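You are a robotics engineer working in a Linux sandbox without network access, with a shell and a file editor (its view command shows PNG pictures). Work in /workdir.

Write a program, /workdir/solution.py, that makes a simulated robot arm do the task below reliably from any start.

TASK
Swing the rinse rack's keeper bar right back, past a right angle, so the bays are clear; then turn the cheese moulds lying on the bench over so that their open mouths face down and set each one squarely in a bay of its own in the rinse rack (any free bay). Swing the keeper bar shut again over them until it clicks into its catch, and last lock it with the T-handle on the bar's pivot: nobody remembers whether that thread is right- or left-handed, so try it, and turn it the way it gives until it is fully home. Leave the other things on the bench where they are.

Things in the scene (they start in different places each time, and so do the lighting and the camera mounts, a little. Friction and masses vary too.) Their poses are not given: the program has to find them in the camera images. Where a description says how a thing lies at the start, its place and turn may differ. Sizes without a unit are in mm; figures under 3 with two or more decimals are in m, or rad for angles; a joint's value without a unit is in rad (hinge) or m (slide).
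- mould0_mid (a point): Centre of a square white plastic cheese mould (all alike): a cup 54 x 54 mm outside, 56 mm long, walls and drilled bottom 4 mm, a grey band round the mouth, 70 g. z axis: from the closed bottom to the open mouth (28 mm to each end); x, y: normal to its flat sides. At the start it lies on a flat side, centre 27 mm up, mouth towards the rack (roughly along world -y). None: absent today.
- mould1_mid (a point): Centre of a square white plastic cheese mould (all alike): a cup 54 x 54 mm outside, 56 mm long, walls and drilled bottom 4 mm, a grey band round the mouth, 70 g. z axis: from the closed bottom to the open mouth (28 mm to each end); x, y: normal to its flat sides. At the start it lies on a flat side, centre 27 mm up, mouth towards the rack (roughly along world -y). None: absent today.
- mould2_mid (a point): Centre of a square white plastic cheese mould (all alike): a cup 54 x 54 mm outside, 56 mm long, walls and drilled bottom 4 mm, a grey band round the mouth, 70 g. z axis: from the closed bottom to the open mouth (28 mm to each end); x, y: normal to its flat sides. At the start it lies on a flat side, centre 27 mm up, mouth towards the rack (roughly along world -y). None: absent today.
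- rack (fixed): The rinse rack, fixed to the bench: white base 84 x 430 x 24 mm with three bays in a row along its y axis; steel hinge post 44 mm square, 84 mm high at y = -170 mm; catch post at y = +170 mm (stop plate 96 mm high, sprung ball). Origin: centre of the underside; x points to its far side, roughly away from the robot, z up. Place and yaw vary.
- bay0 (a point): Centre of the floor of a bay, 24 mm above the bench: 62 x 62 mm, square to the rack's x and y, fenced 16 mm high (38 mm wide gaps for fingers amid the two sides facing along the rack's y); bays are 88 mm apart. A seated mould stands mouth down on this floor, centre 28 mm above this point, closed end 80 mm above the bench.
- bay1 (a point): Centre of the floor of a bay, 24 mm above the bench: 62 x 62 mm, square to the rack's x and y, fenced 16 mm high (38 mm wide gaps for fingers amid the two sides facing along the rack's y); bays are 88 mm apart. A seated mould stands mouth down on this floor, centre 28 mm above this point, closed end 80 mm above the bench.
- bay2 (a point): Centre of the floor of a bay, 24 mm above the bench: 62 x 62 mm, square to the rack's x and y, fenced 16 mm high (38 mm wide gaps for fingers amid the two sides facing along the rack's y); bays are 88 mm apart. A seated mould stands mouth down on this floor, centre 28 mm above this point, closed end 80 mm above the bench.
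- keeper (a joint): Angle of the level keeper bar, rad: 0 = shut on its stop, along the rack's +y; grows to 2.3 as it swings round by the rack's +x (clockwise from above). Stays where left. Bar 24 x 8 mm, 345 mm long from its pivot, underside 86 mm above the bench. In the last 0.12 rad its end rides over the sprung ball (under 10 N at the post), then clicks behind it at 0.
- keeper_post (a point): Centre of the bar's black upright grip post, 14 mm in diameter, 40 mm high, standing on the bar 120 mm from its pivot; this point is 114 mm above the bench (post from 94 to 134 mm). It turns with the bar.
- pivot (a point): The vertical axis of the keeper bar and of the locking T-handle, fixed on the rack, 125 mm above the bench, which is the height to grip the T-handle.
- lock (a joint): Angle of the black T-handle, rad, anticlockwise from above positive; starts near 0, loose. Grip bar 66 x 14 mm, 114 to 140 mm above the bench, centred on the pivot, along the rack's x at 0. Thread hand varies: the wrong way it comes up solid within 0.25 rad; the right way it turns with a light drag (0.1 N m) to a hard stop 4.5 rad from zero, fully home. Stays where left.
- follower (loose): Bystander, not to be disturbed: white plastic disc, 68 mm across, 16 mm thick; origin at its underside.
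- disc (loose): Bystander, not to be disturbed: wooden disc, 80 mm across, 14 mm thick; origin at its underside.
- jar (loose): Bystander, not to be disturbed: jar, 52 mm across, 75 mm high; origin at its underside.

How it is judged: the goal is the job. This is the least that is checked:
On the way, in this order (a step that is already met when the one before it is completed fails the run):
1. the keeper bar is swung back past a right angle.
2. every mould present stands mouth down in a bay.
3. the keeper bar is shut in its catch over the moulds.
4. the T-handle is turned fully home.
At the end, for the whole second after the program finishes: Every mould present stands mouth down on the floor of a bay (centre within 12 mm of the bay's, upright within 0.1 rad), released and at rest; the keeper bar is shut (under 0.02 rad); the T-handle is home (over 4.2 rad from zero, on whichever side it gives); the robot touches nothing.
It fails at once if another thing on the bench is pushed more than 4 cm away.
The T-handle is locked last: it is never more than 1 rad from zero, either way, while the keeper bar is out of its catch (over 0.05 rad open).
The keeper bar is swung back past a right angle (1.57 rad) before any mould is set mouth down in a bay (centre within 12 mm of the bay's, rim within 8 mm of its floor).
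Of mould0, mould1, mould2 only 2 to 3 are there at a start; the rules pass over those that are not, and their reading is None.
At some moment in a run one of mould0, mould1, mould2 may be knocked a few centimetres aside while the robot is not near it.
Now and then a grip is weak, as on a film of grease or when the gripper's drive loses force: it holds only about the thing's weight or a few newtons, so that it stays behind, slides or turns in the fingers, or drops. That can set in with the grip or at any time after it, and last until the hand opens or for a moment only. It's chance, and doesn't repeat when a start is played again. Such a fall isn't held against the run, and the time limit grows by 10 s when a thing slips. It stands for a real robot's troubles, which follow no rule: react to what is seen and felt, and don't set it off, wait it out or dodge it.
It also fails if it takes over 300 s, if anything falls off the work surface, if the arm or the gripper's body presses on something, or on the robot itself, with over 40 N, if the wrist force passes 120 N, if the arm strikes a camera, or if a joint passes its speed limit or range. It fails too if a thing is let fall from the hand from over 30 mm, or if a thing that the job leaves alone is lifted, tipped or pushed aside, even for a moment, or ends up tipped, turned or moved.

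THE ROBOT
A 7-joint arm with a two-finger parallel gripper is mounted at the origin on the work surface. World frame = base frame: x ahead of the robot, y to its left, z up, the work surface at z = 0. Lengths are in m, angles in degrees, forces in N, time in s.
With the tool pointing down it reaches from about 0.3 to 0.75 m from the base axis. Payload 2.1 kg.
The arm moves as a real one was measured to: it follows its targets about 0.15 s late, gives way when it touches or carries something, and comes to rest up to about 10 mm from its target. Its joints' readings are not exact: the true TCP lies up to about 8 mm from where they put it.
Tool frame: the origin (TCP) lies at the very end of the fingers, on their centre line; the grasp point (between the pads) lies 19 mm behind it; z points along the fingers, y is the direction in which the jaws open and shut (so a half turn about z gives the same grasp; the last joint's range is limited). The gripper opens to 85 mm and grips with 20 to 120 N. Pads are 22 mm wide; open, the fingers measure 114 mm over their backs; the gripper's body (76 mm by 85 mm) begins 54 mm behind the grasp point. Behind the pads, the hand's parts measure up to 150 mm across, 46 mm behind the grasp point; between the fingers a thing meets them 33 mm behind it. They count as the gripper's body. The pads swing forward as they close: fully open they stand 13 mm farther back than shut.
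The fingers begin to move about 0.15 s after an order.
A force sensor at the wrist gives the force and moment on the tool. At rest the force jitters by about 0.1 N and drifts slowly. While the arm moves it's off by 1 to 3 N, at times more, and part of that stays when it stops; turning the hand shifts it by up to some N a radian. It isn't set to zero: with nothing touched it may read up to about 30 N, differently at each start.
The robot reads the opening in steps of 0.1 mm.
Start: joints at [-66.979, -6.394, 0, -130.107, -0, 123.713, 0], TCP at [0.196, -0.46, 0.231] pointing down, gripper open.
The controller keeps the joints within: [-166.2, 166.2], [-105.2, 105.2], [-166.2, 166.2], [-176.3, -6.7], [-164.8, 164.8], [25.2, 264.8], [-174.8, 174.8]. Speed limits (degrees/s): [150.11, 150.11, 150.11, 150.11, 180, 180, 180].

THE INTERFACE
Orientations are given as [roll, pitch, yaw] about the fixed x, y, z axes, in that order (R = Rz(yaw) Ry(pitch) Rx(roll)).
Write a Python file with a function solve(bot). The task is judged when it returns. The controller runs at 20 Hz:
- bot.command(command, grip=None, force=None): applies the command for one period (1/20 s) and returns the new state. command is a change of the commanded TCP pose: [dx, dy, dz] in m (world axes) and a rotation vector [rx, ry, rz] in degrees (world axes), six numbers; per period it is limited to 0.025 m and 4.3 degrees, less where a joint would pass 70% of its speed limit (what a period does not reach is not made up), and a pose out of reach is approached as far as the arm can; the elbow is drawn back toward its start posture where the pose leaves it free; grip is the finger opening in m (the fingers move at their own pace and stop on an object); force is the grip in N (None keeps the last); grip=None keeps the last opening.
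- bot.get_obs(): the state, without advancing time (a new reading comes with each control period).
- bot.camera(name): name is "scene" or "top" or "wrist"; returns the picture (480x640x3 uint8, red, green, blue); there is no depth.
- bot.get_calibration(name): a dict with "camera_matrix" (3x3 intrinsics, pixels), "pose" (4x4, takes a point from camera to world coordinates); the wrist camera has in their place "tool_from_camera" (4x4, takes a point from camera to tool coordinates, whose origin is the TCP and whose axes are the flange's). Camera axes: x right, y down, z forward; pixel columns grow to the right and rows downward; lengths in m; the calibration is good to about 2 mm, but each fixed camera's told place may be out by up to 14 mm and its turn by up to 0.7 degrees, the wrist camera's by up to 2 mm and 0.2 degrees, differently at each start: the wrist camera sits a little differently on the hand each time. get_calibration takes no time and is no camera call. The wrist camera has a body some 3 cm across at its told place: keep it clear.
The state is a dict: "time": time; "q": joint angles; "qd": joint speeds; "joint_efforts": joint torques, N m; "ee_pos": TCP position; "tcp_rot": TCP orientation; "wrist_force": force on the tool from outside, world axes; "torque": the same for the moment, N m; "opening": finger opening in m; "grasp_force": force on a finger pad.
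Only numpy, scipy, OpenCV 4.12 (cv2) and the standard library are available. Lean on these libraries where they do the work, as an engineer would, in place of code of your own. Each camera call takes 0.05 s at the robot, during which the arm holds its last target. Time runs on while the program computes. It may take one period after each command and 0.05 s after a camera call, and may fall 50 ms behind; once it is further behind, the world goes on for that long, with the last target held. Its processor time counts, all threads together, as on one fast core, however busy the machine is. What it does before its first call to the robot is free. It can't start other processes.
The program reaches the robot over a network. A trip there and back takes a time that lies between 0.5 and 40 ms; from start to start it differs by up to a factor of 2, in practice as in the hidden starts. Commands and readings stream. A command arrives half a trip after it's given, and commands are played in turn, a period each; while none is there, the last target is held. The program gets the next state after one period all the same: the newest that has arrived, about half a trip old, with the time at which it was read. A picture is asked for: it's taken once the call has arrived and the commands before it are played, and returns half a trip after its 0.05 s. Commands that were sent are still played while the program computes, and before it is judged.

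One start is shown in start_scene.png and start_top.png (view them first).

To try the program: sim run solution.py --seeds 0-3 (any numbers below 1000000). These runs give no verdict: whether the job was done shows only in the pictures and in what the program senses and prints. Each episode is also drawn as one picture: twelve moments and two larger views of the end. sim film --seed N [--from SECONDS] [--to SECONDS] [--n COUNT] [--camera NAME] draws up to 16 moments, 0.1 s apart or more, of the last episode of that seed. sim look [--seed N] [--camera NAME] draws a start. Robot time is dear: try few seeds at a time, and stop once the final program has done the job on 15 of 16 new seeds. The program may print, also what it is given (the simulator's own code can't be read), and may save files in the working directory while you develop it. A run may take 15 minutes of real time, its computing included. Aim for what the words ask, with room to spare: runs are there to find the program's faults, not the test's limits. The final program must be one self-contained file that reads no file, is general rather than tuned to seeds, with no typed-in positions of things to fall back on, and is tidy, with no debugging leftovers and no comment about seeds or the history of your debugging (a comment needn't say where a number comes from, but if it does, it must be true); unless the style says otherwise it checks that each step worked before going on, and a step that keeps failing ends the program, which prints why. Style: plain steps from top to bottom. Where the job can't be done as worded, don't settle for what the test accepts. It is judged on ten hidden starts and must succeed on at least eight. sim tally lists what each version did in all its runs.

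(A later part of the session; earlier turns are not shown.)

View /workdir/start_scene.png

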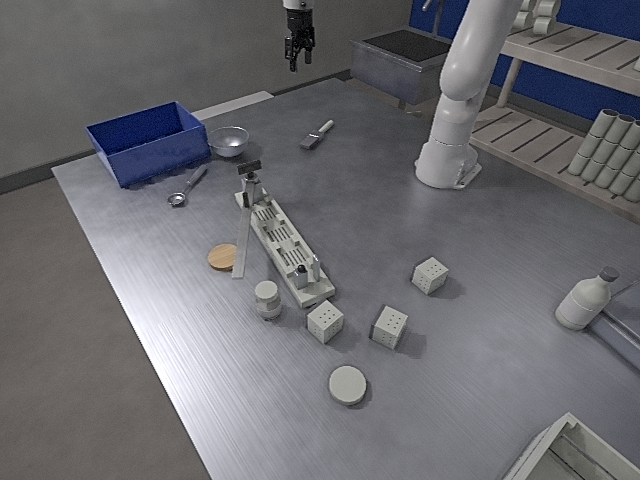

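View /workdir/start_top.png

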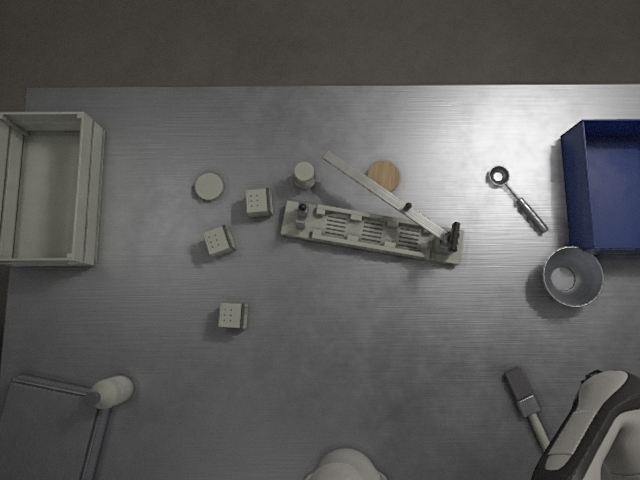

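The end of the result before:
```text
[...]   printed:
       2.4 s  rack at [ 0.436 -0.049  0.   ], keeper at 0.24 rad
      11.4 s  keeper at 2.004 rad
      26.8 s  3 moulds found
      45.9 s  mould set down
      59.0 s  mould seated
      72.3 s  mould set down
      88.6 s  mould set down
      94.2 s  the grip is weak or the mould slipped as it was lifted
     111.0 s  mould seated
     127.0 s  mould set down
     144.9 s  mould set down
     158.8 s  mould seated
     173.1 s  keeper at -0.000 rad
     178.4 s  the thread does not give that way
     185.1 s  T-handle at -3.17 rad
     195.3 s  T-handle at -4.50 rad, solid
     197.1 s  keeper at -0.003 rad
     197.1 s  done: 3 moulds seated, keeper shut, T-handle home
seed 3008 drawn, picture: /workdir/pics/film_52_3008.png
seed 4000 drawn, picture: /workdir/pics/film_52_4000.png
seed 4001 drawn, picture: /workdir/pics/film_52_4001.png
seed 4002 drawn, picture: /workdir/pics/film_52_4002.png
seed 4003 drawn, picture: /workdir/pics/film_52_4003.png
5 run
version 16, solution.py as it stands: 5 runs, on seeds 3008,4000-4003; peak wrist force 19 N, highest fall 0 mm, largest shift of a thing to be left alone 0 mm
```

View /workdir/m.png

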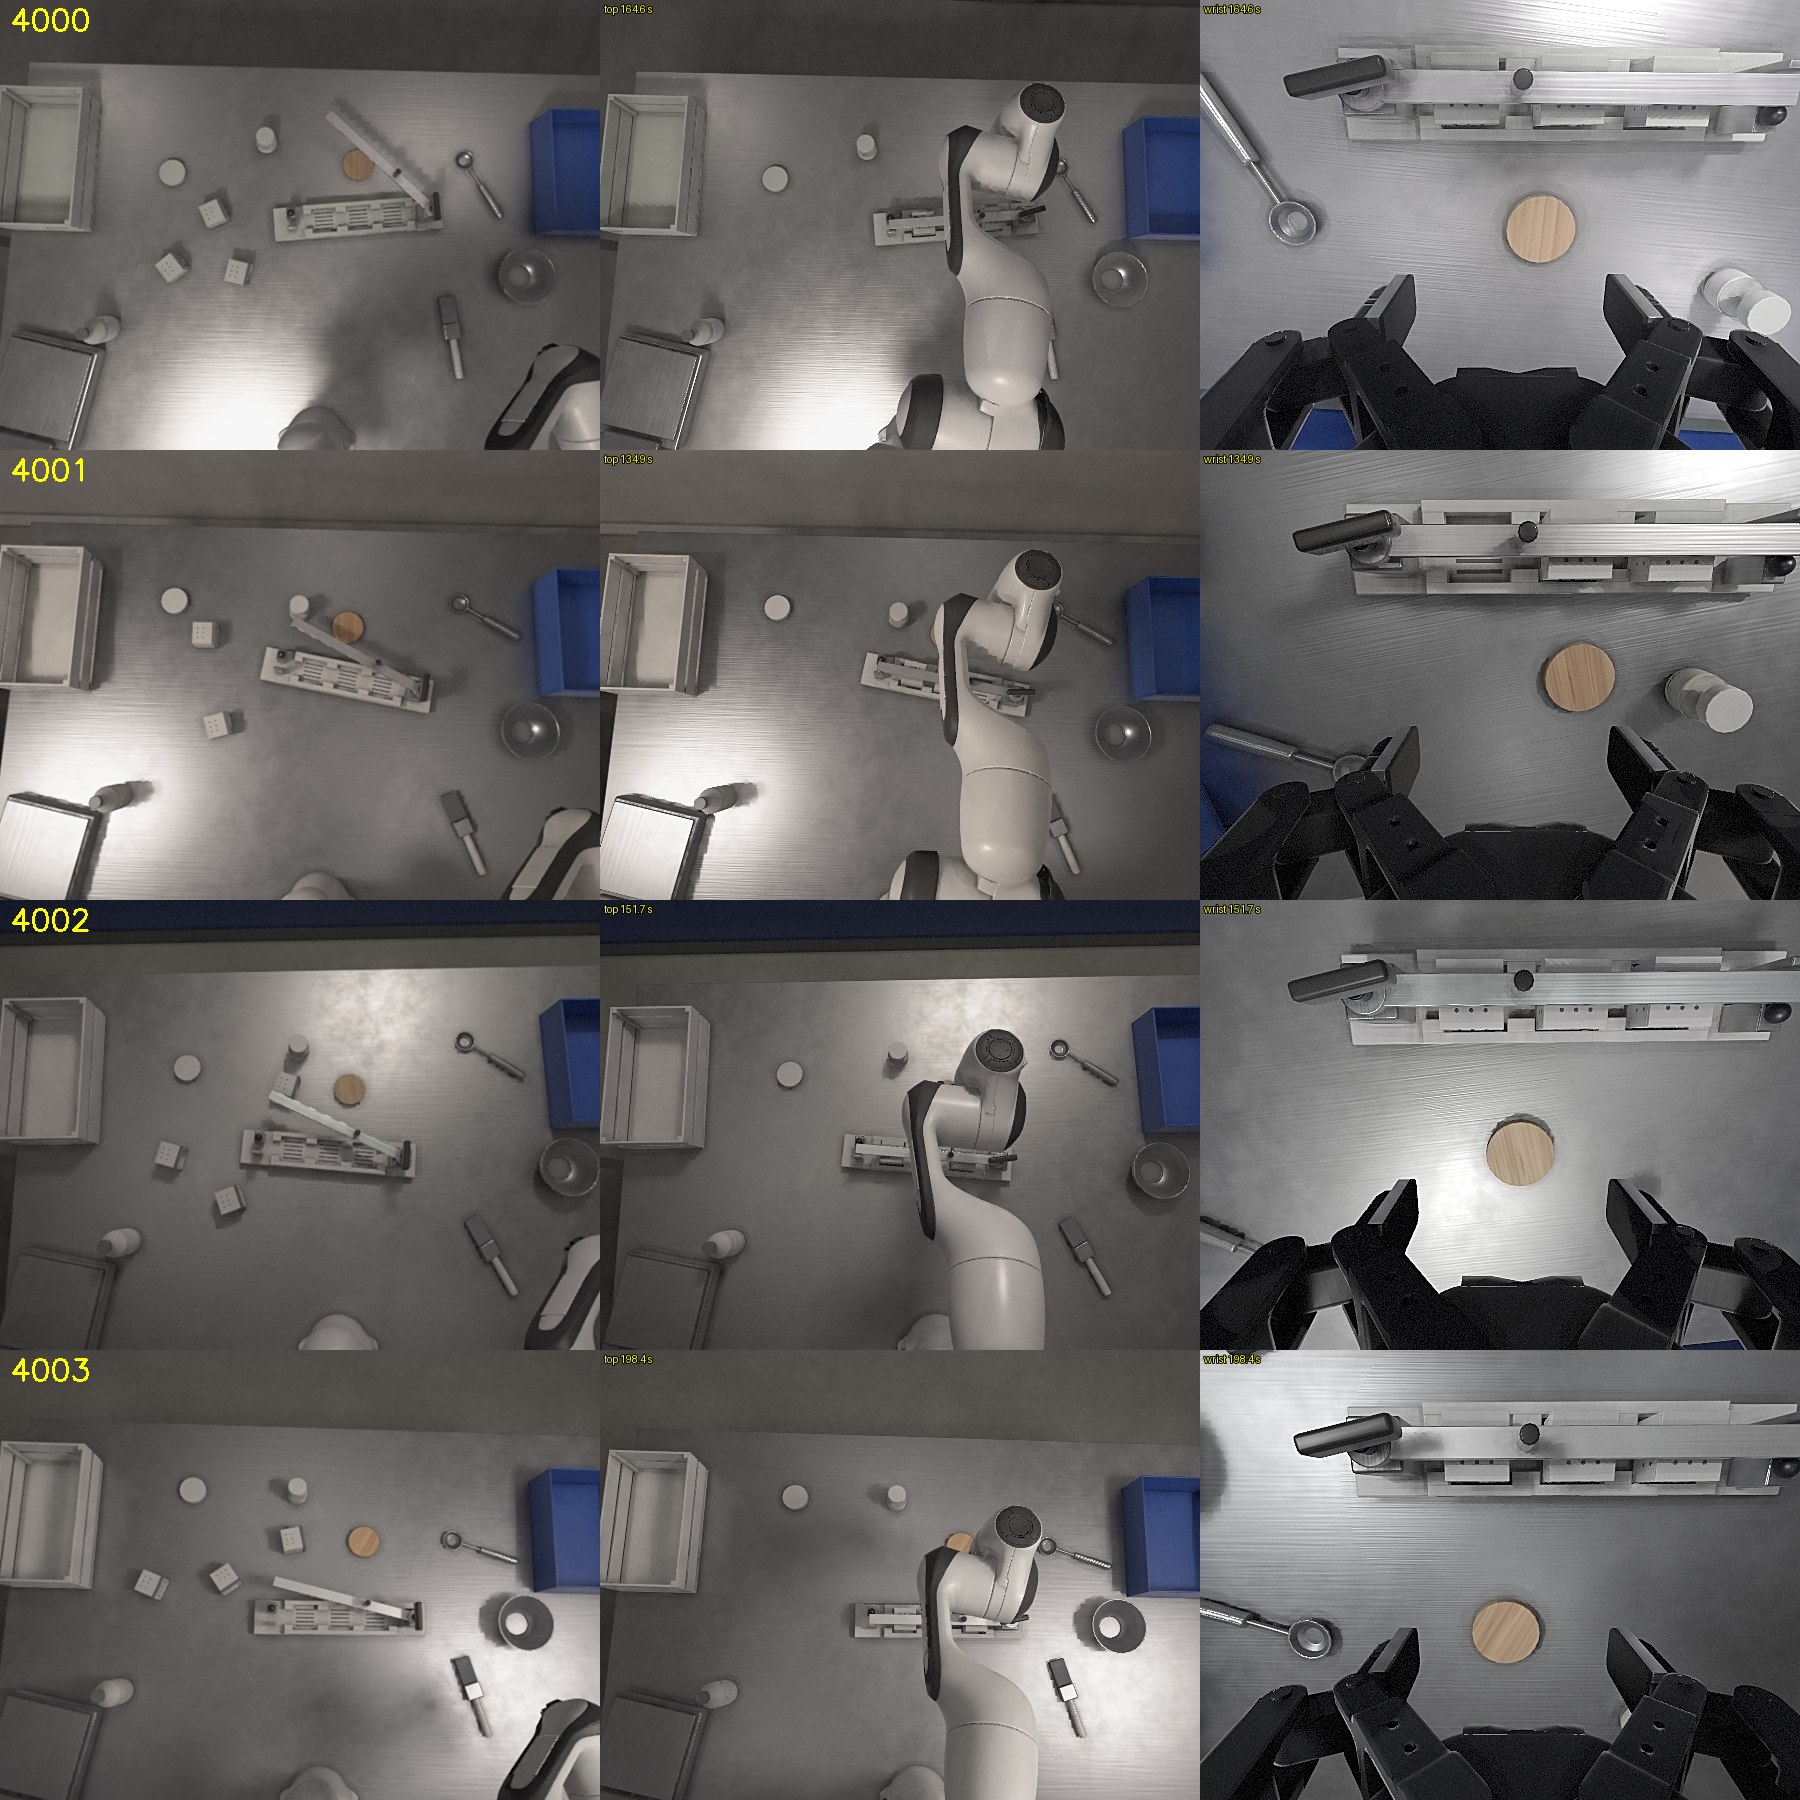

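```bash
cd /workdir && sim run solution.py --seeds 4004-4007 2>&1; python3 ends.py 4004 4005 4006 4007; sim tally | tail -1
```

View /workdir/m.png

```text
seed 4004: ran (131.74 s, 3.14 s of it while the program computed)
  peaks (forces smoothed over 0.04 s; joint_speed as a share of its limit): {'wrist_N': 19.42, 'joint_speed': 0.56}
  printed:
       2.7 s  rack at [ 0.491 -0.104  0.004], keeper at 0.71 rad
      10.8 s  keeper at 2.005 rad
      25.8 s  2 moulds found
      43.4 s  mould set down
      56.0 s  mould seated
      71.9 s  mould set down
      84.3 s  mould seated
     108.0 s  keeper at -0.000 rad
     117.6 s  T-handle at 2.44 rad
     128.3 s  T-handle at 4.50 rad, solid
     130.4 s  keeper at -0.001 rad
     130.4 s  done: 2 moulds seated, keeper shut, T-handle home
seed 4005: ran (158.92 s, 3.56 s of it while the program computed)
  peaks (forces smoothed over 0.04 s; joint_speed as a share of its limit): {'wrist_N': 20.01, 'joint_speed': 0.59}
  printed:
       2.6 s  rack at [ 0.435 -0.099  0.002], keeper at 0.41 rad
      11.3 s  keeper at 1.988 rad
      26.3 s  2 moulds found
      40.8 s  mould set down
      56.1 s  mould set down
      69.2 s  mould seated
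      82.9 s  mould set down
      98.6 s  mould set down
     112.1 s  mould seated
     135.6 s  keeper at 0.001 rad
     144.7 s  T-handle at 2.22 rad
     155.5 s  T-handle at 4.48 rad, solid
     157.6 s  keeper at -0.000 rad
     157.6 s  done: 2 moulds seated, keeper shut, T-handle home
seed 4006: ran (134.19 s, 3.48 s of it while the program computed)
  peaks (forces smoothed over 0.04 s; joint_speed as a share of its limit): {'wrist_N': 18.47, 'joint_speed': 0.61}
  printed:
       2.7 s  rack at [ 0.503 -0.104  0.003], keeper at 0.65 rad
      10.9 s  keeper at 2.014 rad
      26.1 s  2 moulds found
      43.5 s  mould set down
      57.0 s  mould seated
      74.6 s  mould set down
      87.2 s  mould seated
     110.8 s  keeper at 0.000 rad
     120.1 s  T-handle at 2.40 rad
     130.8 s  T-handle at 4.51 rad, solid
     132.9 s  keeper at -0.001 rad
     132.9 s  done: 2 moulds seated, keeper shut, T-handle home
seed 4007: ran (134.29 s, 3.23 s of it while the program computed)
  peaks (forces smoothed over 0.04 s; joint_speed as a share of its limit): {'wrist_N': 20.55, 'joint_speed': 0.54}
  printed:
       2.5 s  rack at [ 0.428 -0.086  0.003], keeper at 0.61 rad
      10.8 s  keeper at 2.006 rad
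      25.8 s  2 moulds found
      42.8 s  mould set down
      55.6 s  mould seated
      73.0 s  mould set down
      85.9 s  mould seated
     109.7 s  keeper at 0.001 rad
     114.5 s  the thread does not give that way
     121.1 s  T-handle at -3.15 rad
     131.1 s  T-handle at -4.51 rad, solid
     133.0 s  keeper at 0.002 rad
     133.0 s  done: 2 moulds seated, keeper shut, T-handle home
seed 4004 drawn, picture: /workdir/pics/film_56_4004.png
seed 4005 drawn, picture: /workdir/pics/film_56_4005.png
seed 4006 drawn, picture: /workdir/pics/film_56_4006.png
seed 4007 drawn, picture: /workdir/pics/film_56_4007.png
4 run
version 16, solution.py as it stands: 9 runs, on seeds 3008,4000-4007; peak wrist force 21 N, highest fall 0 mm, largest shift of a thing to be left alone 0 mm
```

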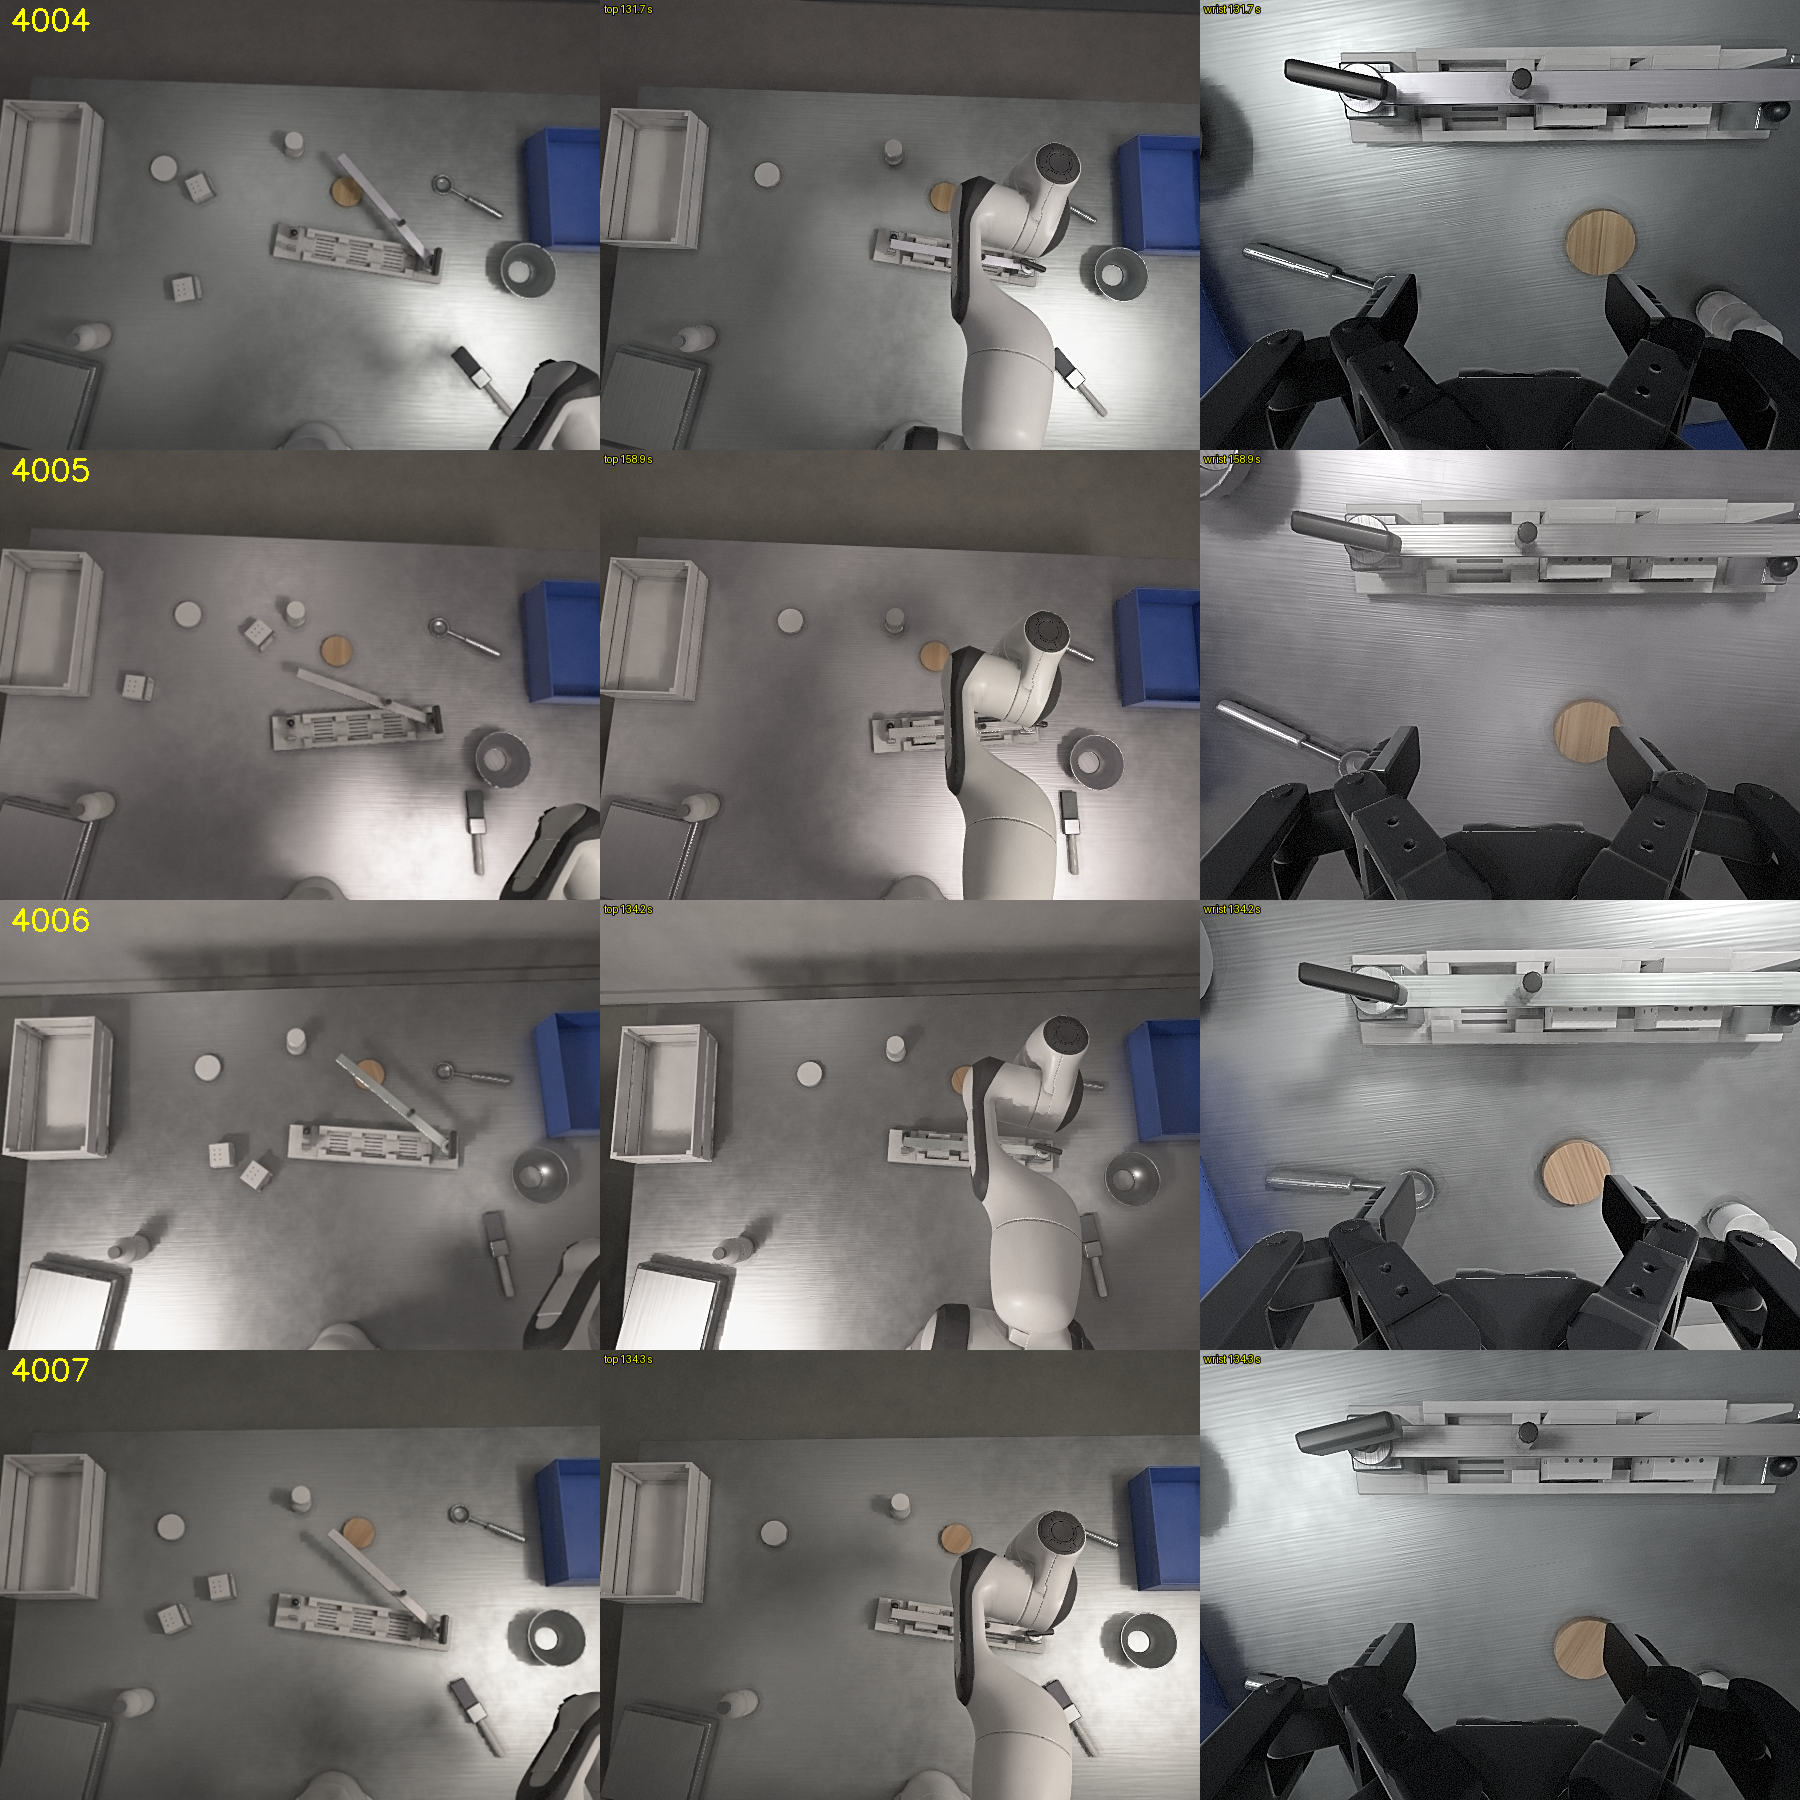

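```bash
cd /workdir && sim run solution.py --seeds 4008-4011 2>&1; python3 ends.py 4008 4009 4010 4011; sim tally | tail -1
```

View /workdir/m.png

```text
seed 4008: ran (166.3 s, 4.84 s of it while the program computed)
  peaks (forces smoothed over 0.04 s; joint_speed as a share of its limit): {'wrist_N': 16.77, 'joint_speed': 0.64}
  printed:
       2.6 s  rack at [ 0.433 -0.095 -0.   ], keeper at 0.42 rad
      11.3 s  keeper at 2.006 rad
      26.8 s  3 moulds found
      44.7 s  mould set down
      57.5 s  mould seated
      73.8 s  mould set down
      87.0 s  mould seated
     100.7 s  mould set down
     116.1 s  mould set down
     129.7 s  mould seated
     143.1 s  keeper at 0.002 rad
     152.1 s  T-handle at 2.20 rad
     163.0 s  T-handle at 4.47 rad, solid
     165.0 s  keeper at -0.001 rad
     165.0 s  done: 3 moulds seated, keeper shut, T-handle home
seed 4009: ran (181.02 s, 4.78 s of it while the program computed)
  peaks (forces smoothed over 0.04 s; joint_speed as a share of its limit): {'wrist_N': 17.59, 'joint_speed': 0.59}
  printed:
       2.9 s  rack at [ 0.502 -0.054  0.002], keeper at 0.27 rad
      11.9 s  keeper at 1.998 rad
      26.9 s  3 moulds found
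      44.9 s  mould set down
      57.3 s  mould seated
      70.9 s  mould set down
      86.9 s  mould set down
     100.0 s  mould seated
     113.9 s  mould set down
     129.3 s  mould set down
     142.6 s  mould seated
     156.3 s  keeper at 0.002 rad
     161.2 s  the thread does not give that way
     167.8 s  T-handle at -3.16 rad
     177.8 s  T-handle at -4.52 rad, solid
     179.7 s  keeper at 0.001 rad
     179.7 s  done: 3 moulds seated, keeper shut, T-handle home
seed 4010: ran (167.85 s, 5.75 s of it while the program computed)
  peaks (forces smoothed over 0.04 s; joint_speed as a share of its limit): {'wrist_N': 17.52, 'joint_speed': 0.52}
  printed:
       3.3 s  rack at [0.546 0.    0.004], keeper at 0.47 rad
      11.9 s  keeper at 2.012 rad
      27.1 s  3 moulds found
      44.1 s  mould set down
      57.0 s  mould seated
      73.2 s  mould set down
      86.8 s  mould seated
     100.8 s  mould set down
     117.1 s  mould set down
     130.7 s  mould seated
     144.5 s  keeper at 0.001 rad
     153.9 s  T-handle at 2.40 rad
     164.4 s  T-handle at 4.51 rad, solid
     166.5 s  keeper at 0.003 rad
     166.5 s  done: 3 moulds seated, keeper shut, T-handle home
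seed 4011: ran (187.72 s, 4.73 s of it while the program computed)
  peaks (forces smoothed over 0.04 s; joint_speed as a share of its limit): {'wrist_N': 17.07, 'joint_speed': 0.65}
  printed:
       2.9 s  rack at [0.452 0.01  0.004], keeper at 0.58 rad
      11.3 s  keeper at 2.003 rad
      26.6 s  3 moulds found
      44.4 s  mould set down
      57.9 s  mould seated
      74.9 s  mould set down
      88.2 s  mould seated
     102.3 s  mould set down
     108.5 s  the grip is weak or the mould slipped as it was lifted
     128.2 s  mould set down
     133.7 s  the grip is weak or the mould slipped as it was lifted
     150.8 s  mould seated
     164.2 s  keeper at -0.002 rad
     173.7 s  T-handle at 2.51 rad
     184.3 s  T-handle at 4.50 rad, solid
     186.3 s  keeper at 0.000 rad
     186.3 s  done: 3 moulds seated, keeper shut, T-handle home
seed 4008 drawn, picture: /workdir/pics/film_60_4008.png
seed 4009 drawn, picture: /workdir/pics/film_60_4009.png
seed 4010 drawn, picture: /workdir/pics/film_60_4010.png
seed 4011 drawn, picture: /workdir/pics/film_60_4011.png
4 run
version 16, solution.py as it stands: 13 runs, on seeds 3008,4000-4011; peak wrist force 21 N, highest fall 0 mm, largest shift of a thing to be left alone 0 mm
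```

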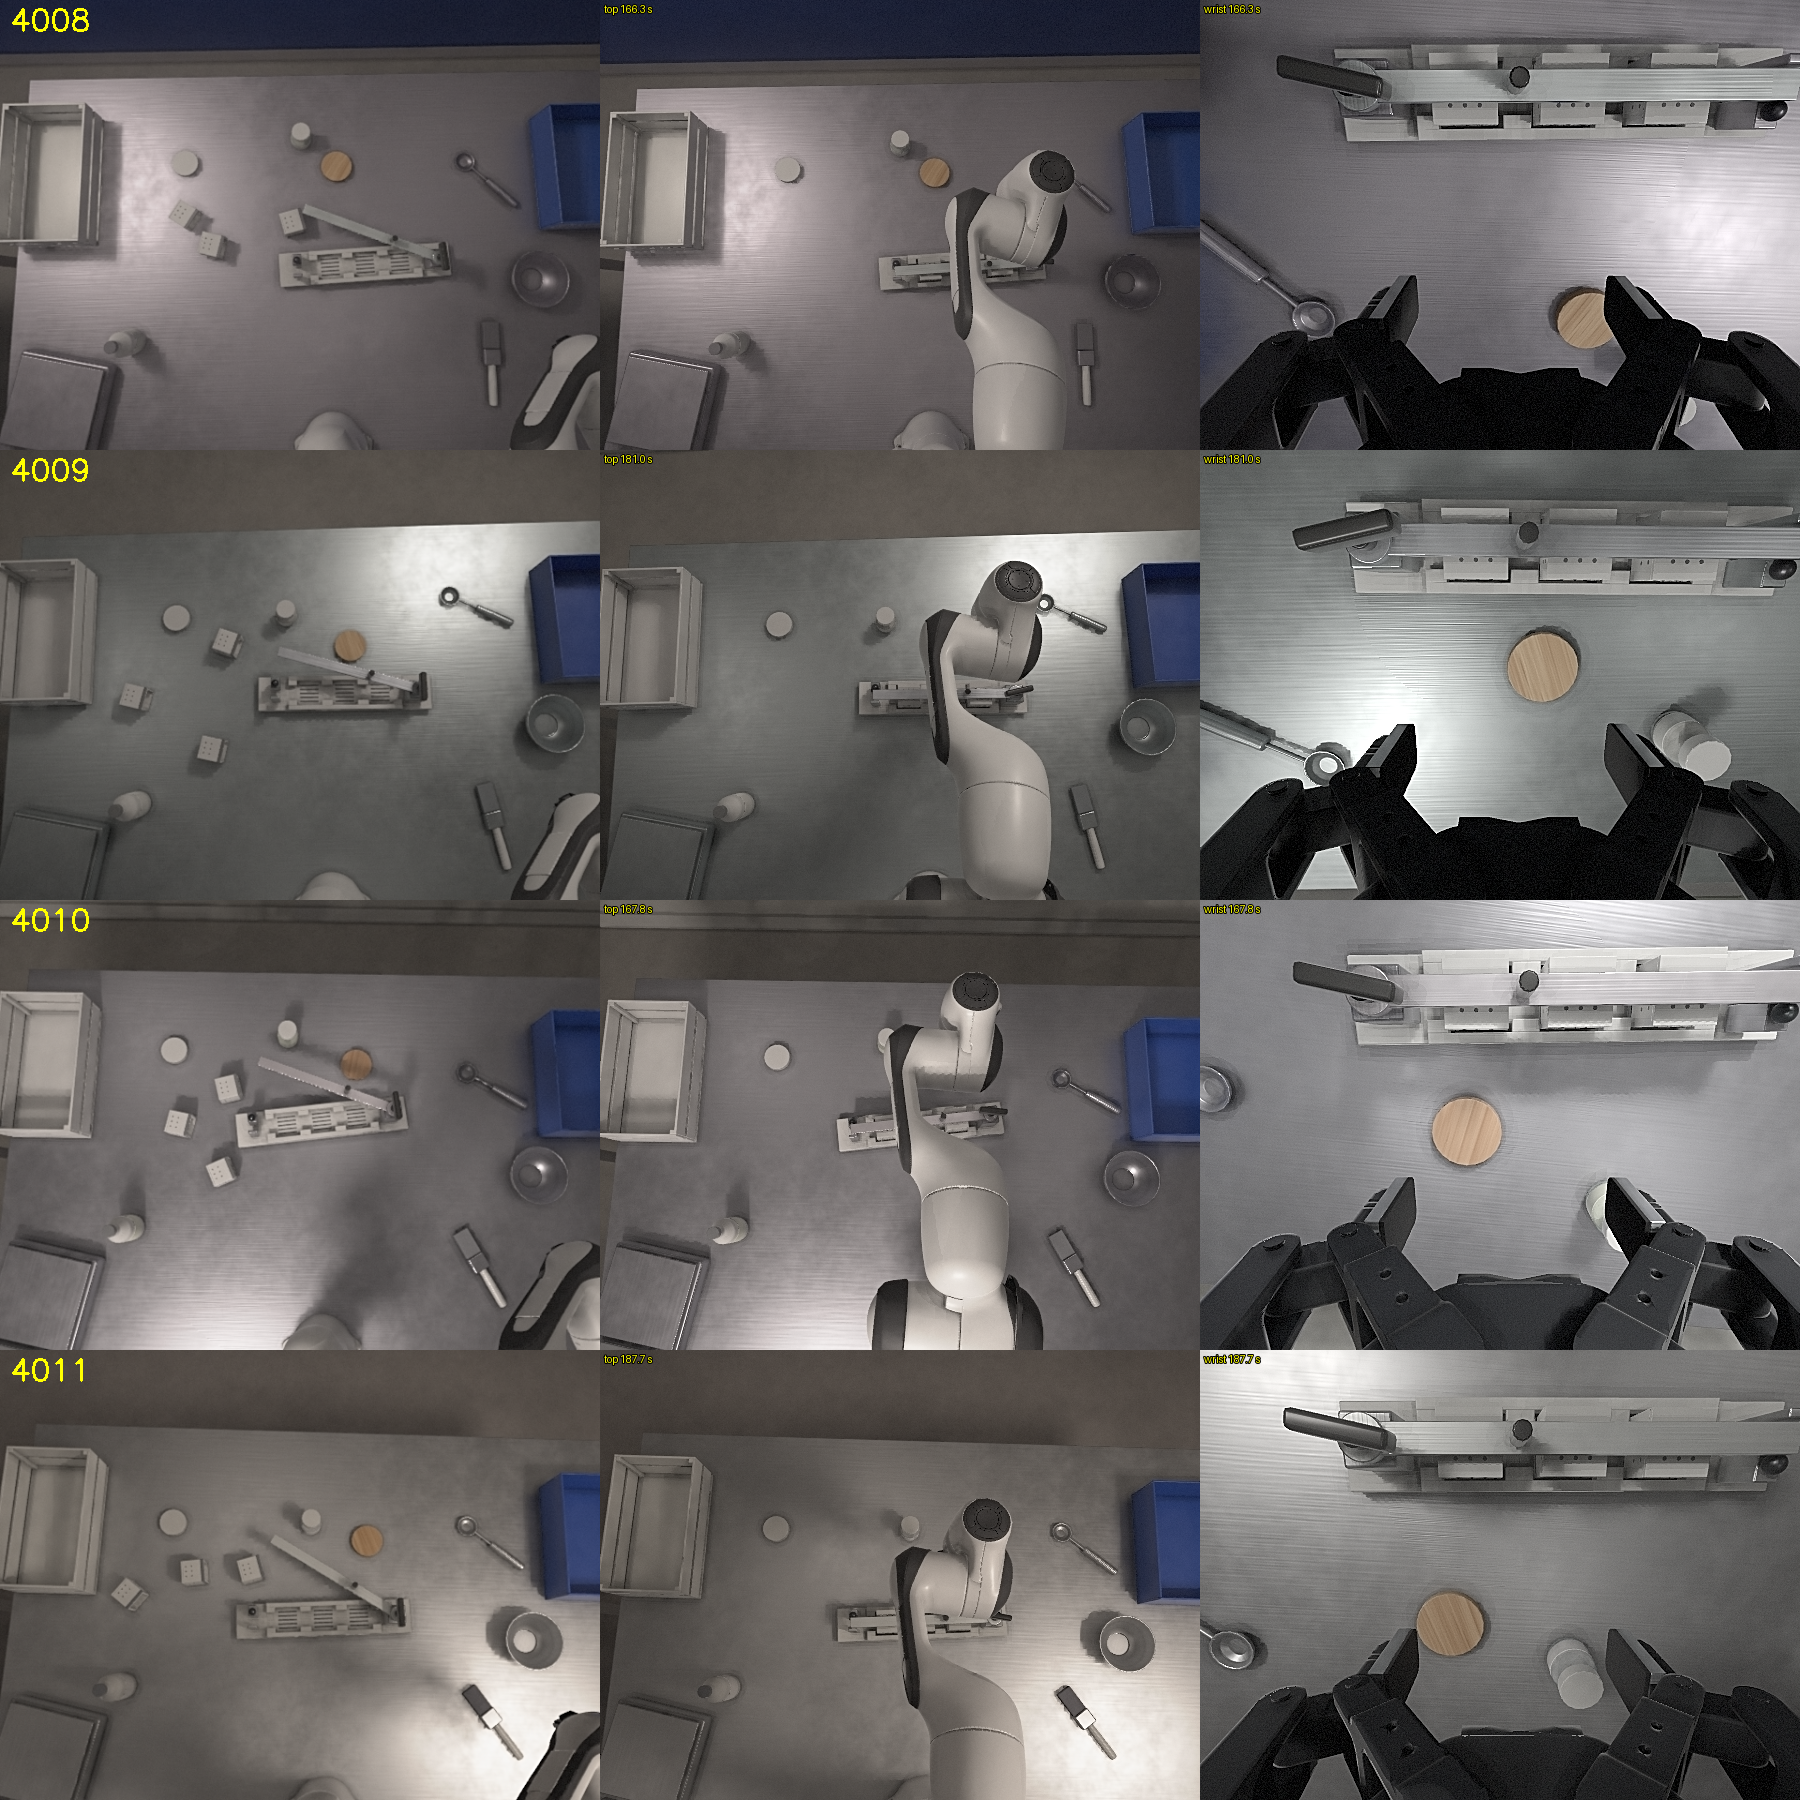

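```bash
cd /workdir && sim run solution.py --seeds 4012-4015 2>&1; python3 ends.py 4012 4013 4014 4015; sim tally | tail -7; md5sum solution.py; grep -n -i -E "dbg|seed|open\(|pickle" solution.py; wc -l solution.py
```

View /workdir/m.png

```text
seed 4012: ran (166.36 s, 3.91 s of it while the program computed)
  peaks (forces smoothed over 0.04 s; joint_speed as a share of its limit): {'wrist_N': 17.52, 'joint_speed': 0.55}
  printed:
       3.1 s  rack at [ 0.58  -0.054  0.003], keeper at 0.59 rad
      11.7 s  keeper at 1.998 rad
      26.9 s  2 moulds found
      35.1 s  the grip is weak or the mould slipped as it was lifted
      45.1 s  the grip is weak or the mould slipped as it was lifted
      59.7 s  mould set down
      75.8 s  mould set down
      87.8 s  mould seated
     105.3 s  mould set down
     117.8 s  mould seated
     141.6 s  keeper at -0.001 rad
     146.7 s  the thread does not give that way
     153.2 s  T-handle at -2.96 rad
     163.2 s  T-handle at -4.59 rad, solid
     165.1 s  keeper at -0.000 rad
     165.1 s  done: 2 moulds seated, keeper shut, T-handle home
seed 4013: ran (134.19 s, 3.94 s of it while the program computed)
  peaks (forces smoothed over 0.04 s; joint_speed as a share of its limit): {'wrist_N': 18.51, 'joint_speed': 0.68}
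  printed:
       3.2 s  rack at [ 0.536 -0.035  0.004], keeper at 0.49 rad
      11.8 s  keeper at 2.003 rad
      26.9 s  2 moulds found
      44.8 s  mould set down
      57.2 s  mould seated
      74.0 s  mould set down
      87.3 s  mould seated
     111.1 s  keeper at 0.002 rad
     120.5 s  T-handle at 2.39 rad
     131.0 s  T-handle at 4.39 rad, solid
     132.9 s  keeper at -0.001 rad
     132.9 s  done: 2 moulds seated, keeper shut, T-handle home
seed 4014: ran (164.44 s, 4.87 s of it while the program computed)
  peaks (forces smoothed over 0.04 s; joint_speed as a share of its limit): {'wrist_N': 17.32, 'joint_speed': 0.59}
  printed:
       3.3 s  rack at [ 0.53  -0.     0.004], keeper at 0.57 rad
      11.6 s  keeper at 1.993 rad
      26.8 s  3 moulds found
      43.8 s  mould set down
      56.0 s  mould seated
      72.0 s  mould set down
      85.2 s  mould seated
      98.2 s  mould set down
     113.6 s  mould set down
     126.6 s  mould seated
     140.3 s  keeper at 0.000 rad
     145.1 s  the thread does not give that way
     151.4 s  T-handle at -3.08 rad
     161.3 s  T-handle at -4.50 rad, solid
     163.1 s  keeper at 0.000 rad
     163.1 s  done: 3 moulds seated, keeper shut, T-handle home
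seed 4015: ran (144.12 s, 3.54 s of it while the program computed)
  peaks (forces smoothed over 0.04 s; joint_speed as a share of its limit): {'wrist_N': 19.42, 'joint_speed': 0.59}
  printed:
       2.9 s  rack at [ 0.495 -0.03   0.002], keeper at 0.63 rad
      11.2 s  keeper at 2.006 rad
      26.1 s  2 moulds found
      44.2 s  mould set down
      57.0 s  mould seated
      73.4 s  mould set down
      79.3 s  the grip is weak or the mould slipped as it was lifted
      95.6 s  mould seated
     119.5 s  keeper at -0.004 rad
     124.3 s  the thread does not give that way
     131.0 s  T-handle at -3.27 rad
     140.9 s  T-handle at -4.51 rad, solid
     142.8 s  keeper at -0.003 rad
     142.8 s  done: 2 moulds seated, keeper shut, T-handle home
seed 4012 drawn, picture: /workdir/pics/film_64_4012.png
seed 4013 drawn, picture: /workdir/pics/film_64_4013.png
seed 4014 drawn, picture: /workdir/pics/film_64_4014.png
seed 4015 drawn, picture: /workdir/pics/film_64_4015.png
4 run
version 10, solution.py: 10 runs, on seeds 1000-1009; peak wrist force 20 N, highest fall 0 mm, largest shift of a thing to be left alone 3 mm
version 11, solution.py: 5 runs, on seeds 2000-2004; peak wrist force 54 N, highest fall 0 mm, largest shift of a thing to be left alone 0 mm
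version 12, dbg.py: 1 runs, on seeds 2001; peak wrist force 37 N, highest fall 0 mm, largest shift of a thing to be left alone 0 mm
version 13, dbg.py: 2 runs, on seeds 2001,2003; peak wrist force 17 N, highest fall 0 mm, largest shift of a thing to be left alone 0 mm
version 14, solution.py: 12 runs, on seeds 3000-3011; peak wrist force 24 N, highest fall 0 mm, largest shift of a thing to be left alone 0 mm
version 15, kp.py: 5 runs, on seeds 3003,3006-3009; peak wrist force 21 N, highest fall 0 mm, largest shift of a thing to be left alone 0 mm
version 16, solution.py as it stands: 17 runs, on seeds 3008,4000-4015; peak wrist force 21 N, highest fall 0 mm, largest shift of a thing to be left alone 0 mm
5f0728da2ca946ec6d1a36a8d3a4ca19  solution.py
1149 solution.py
```

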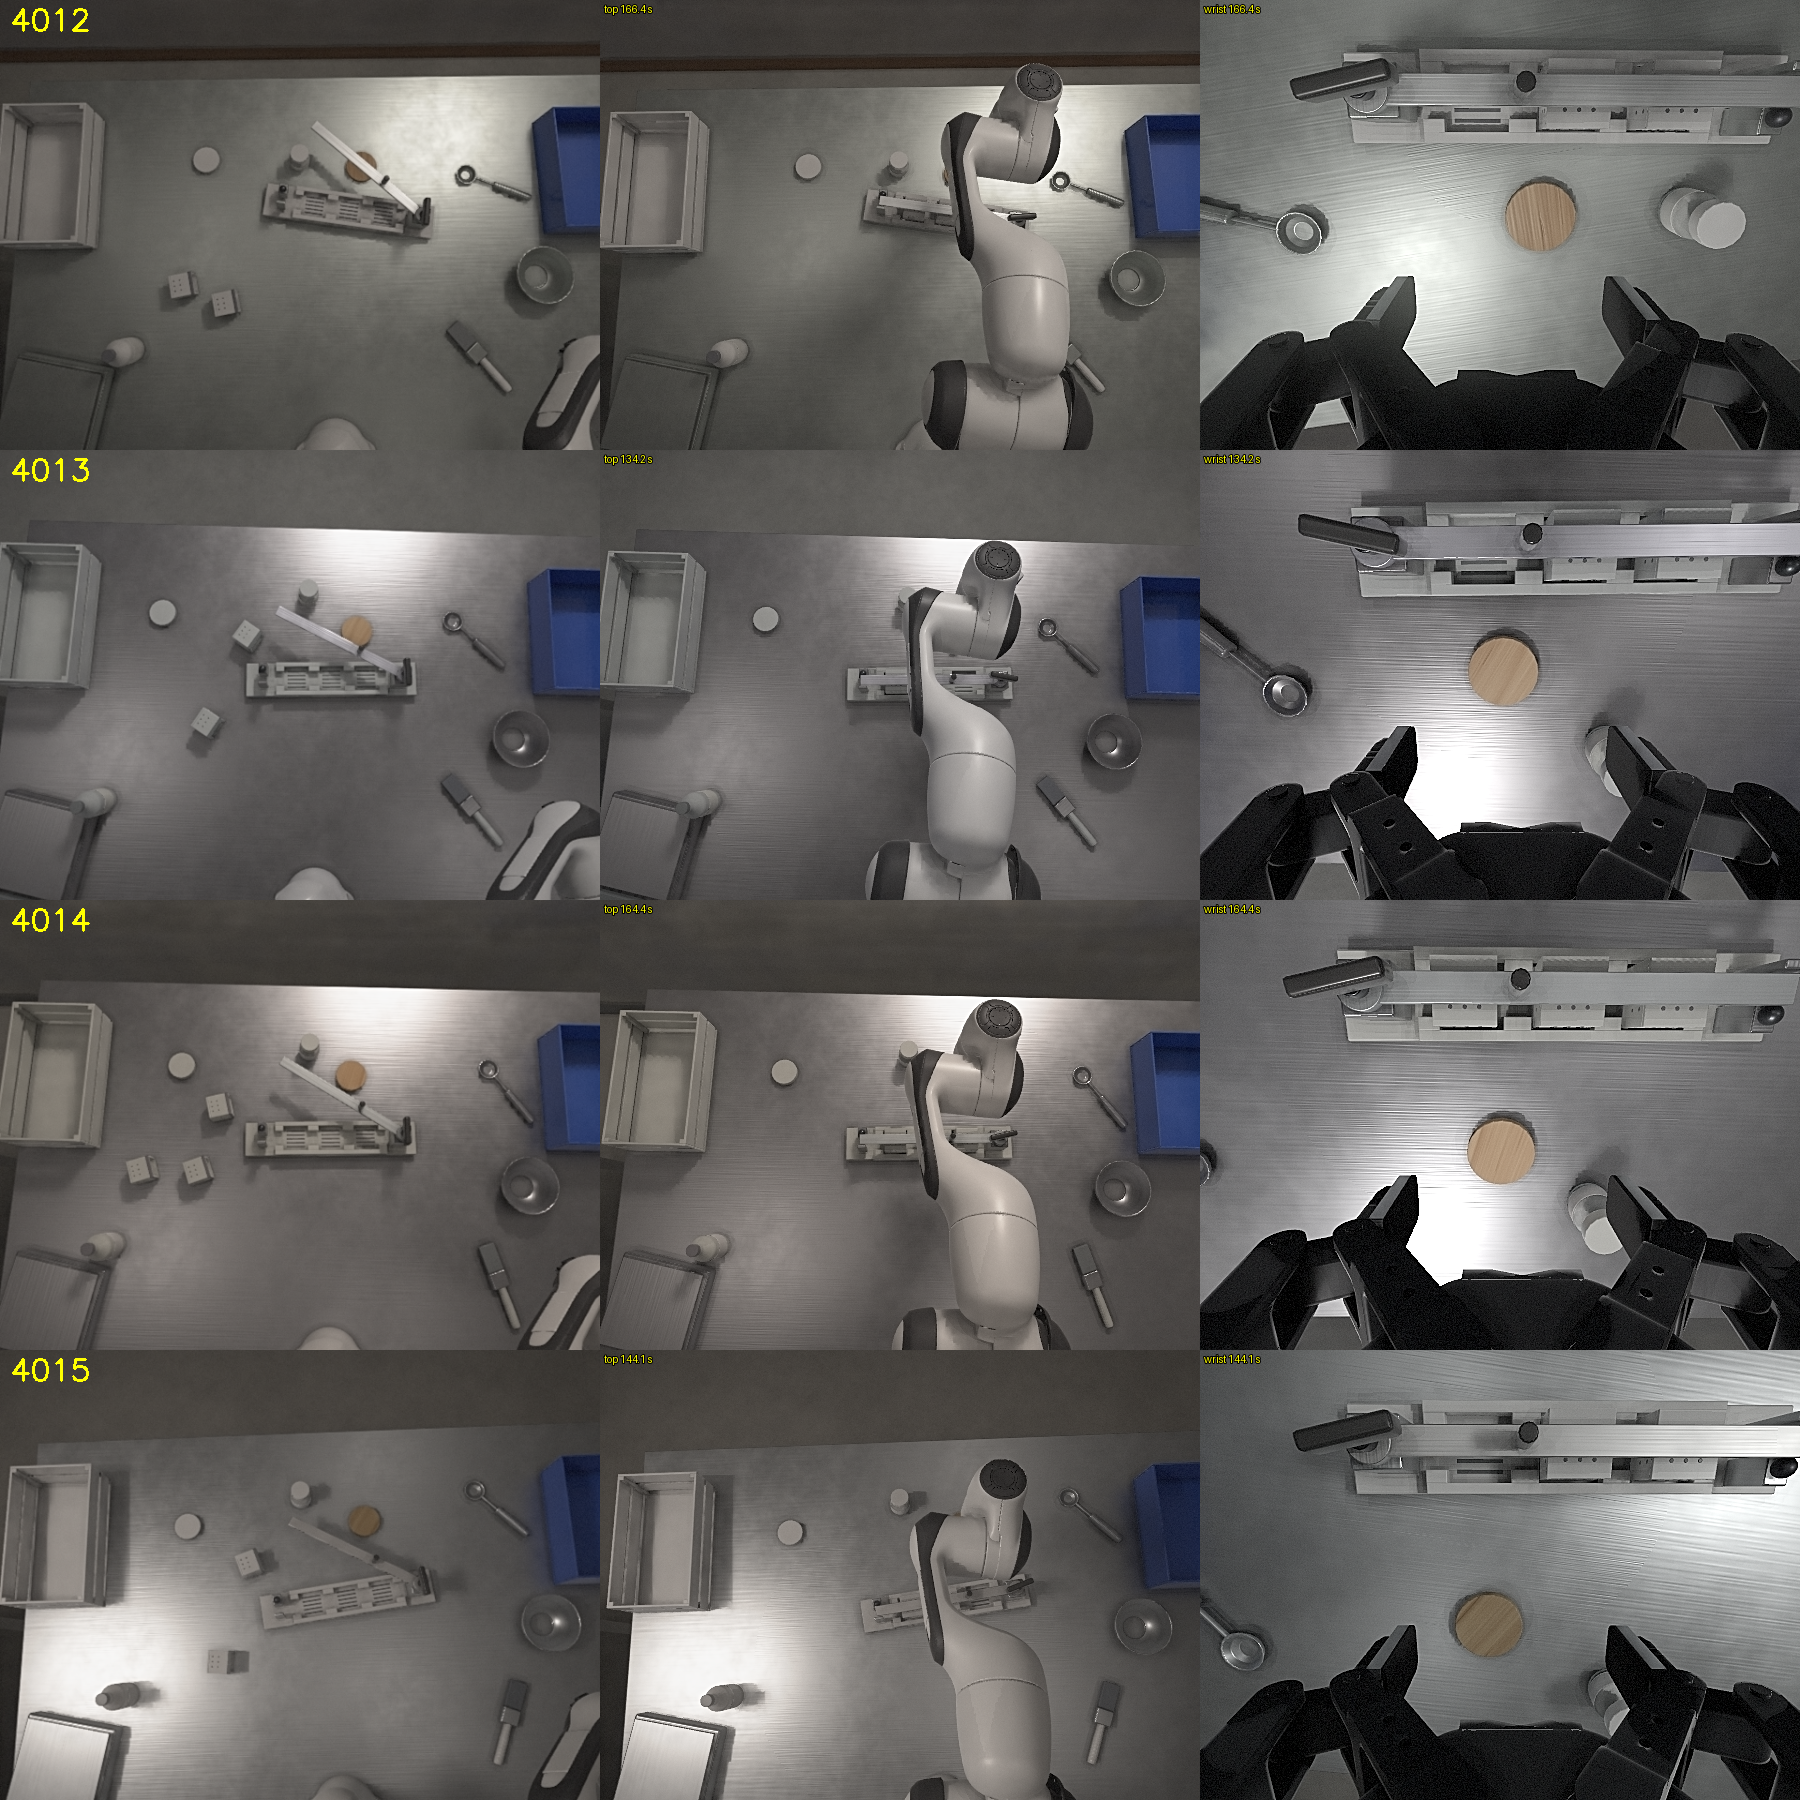

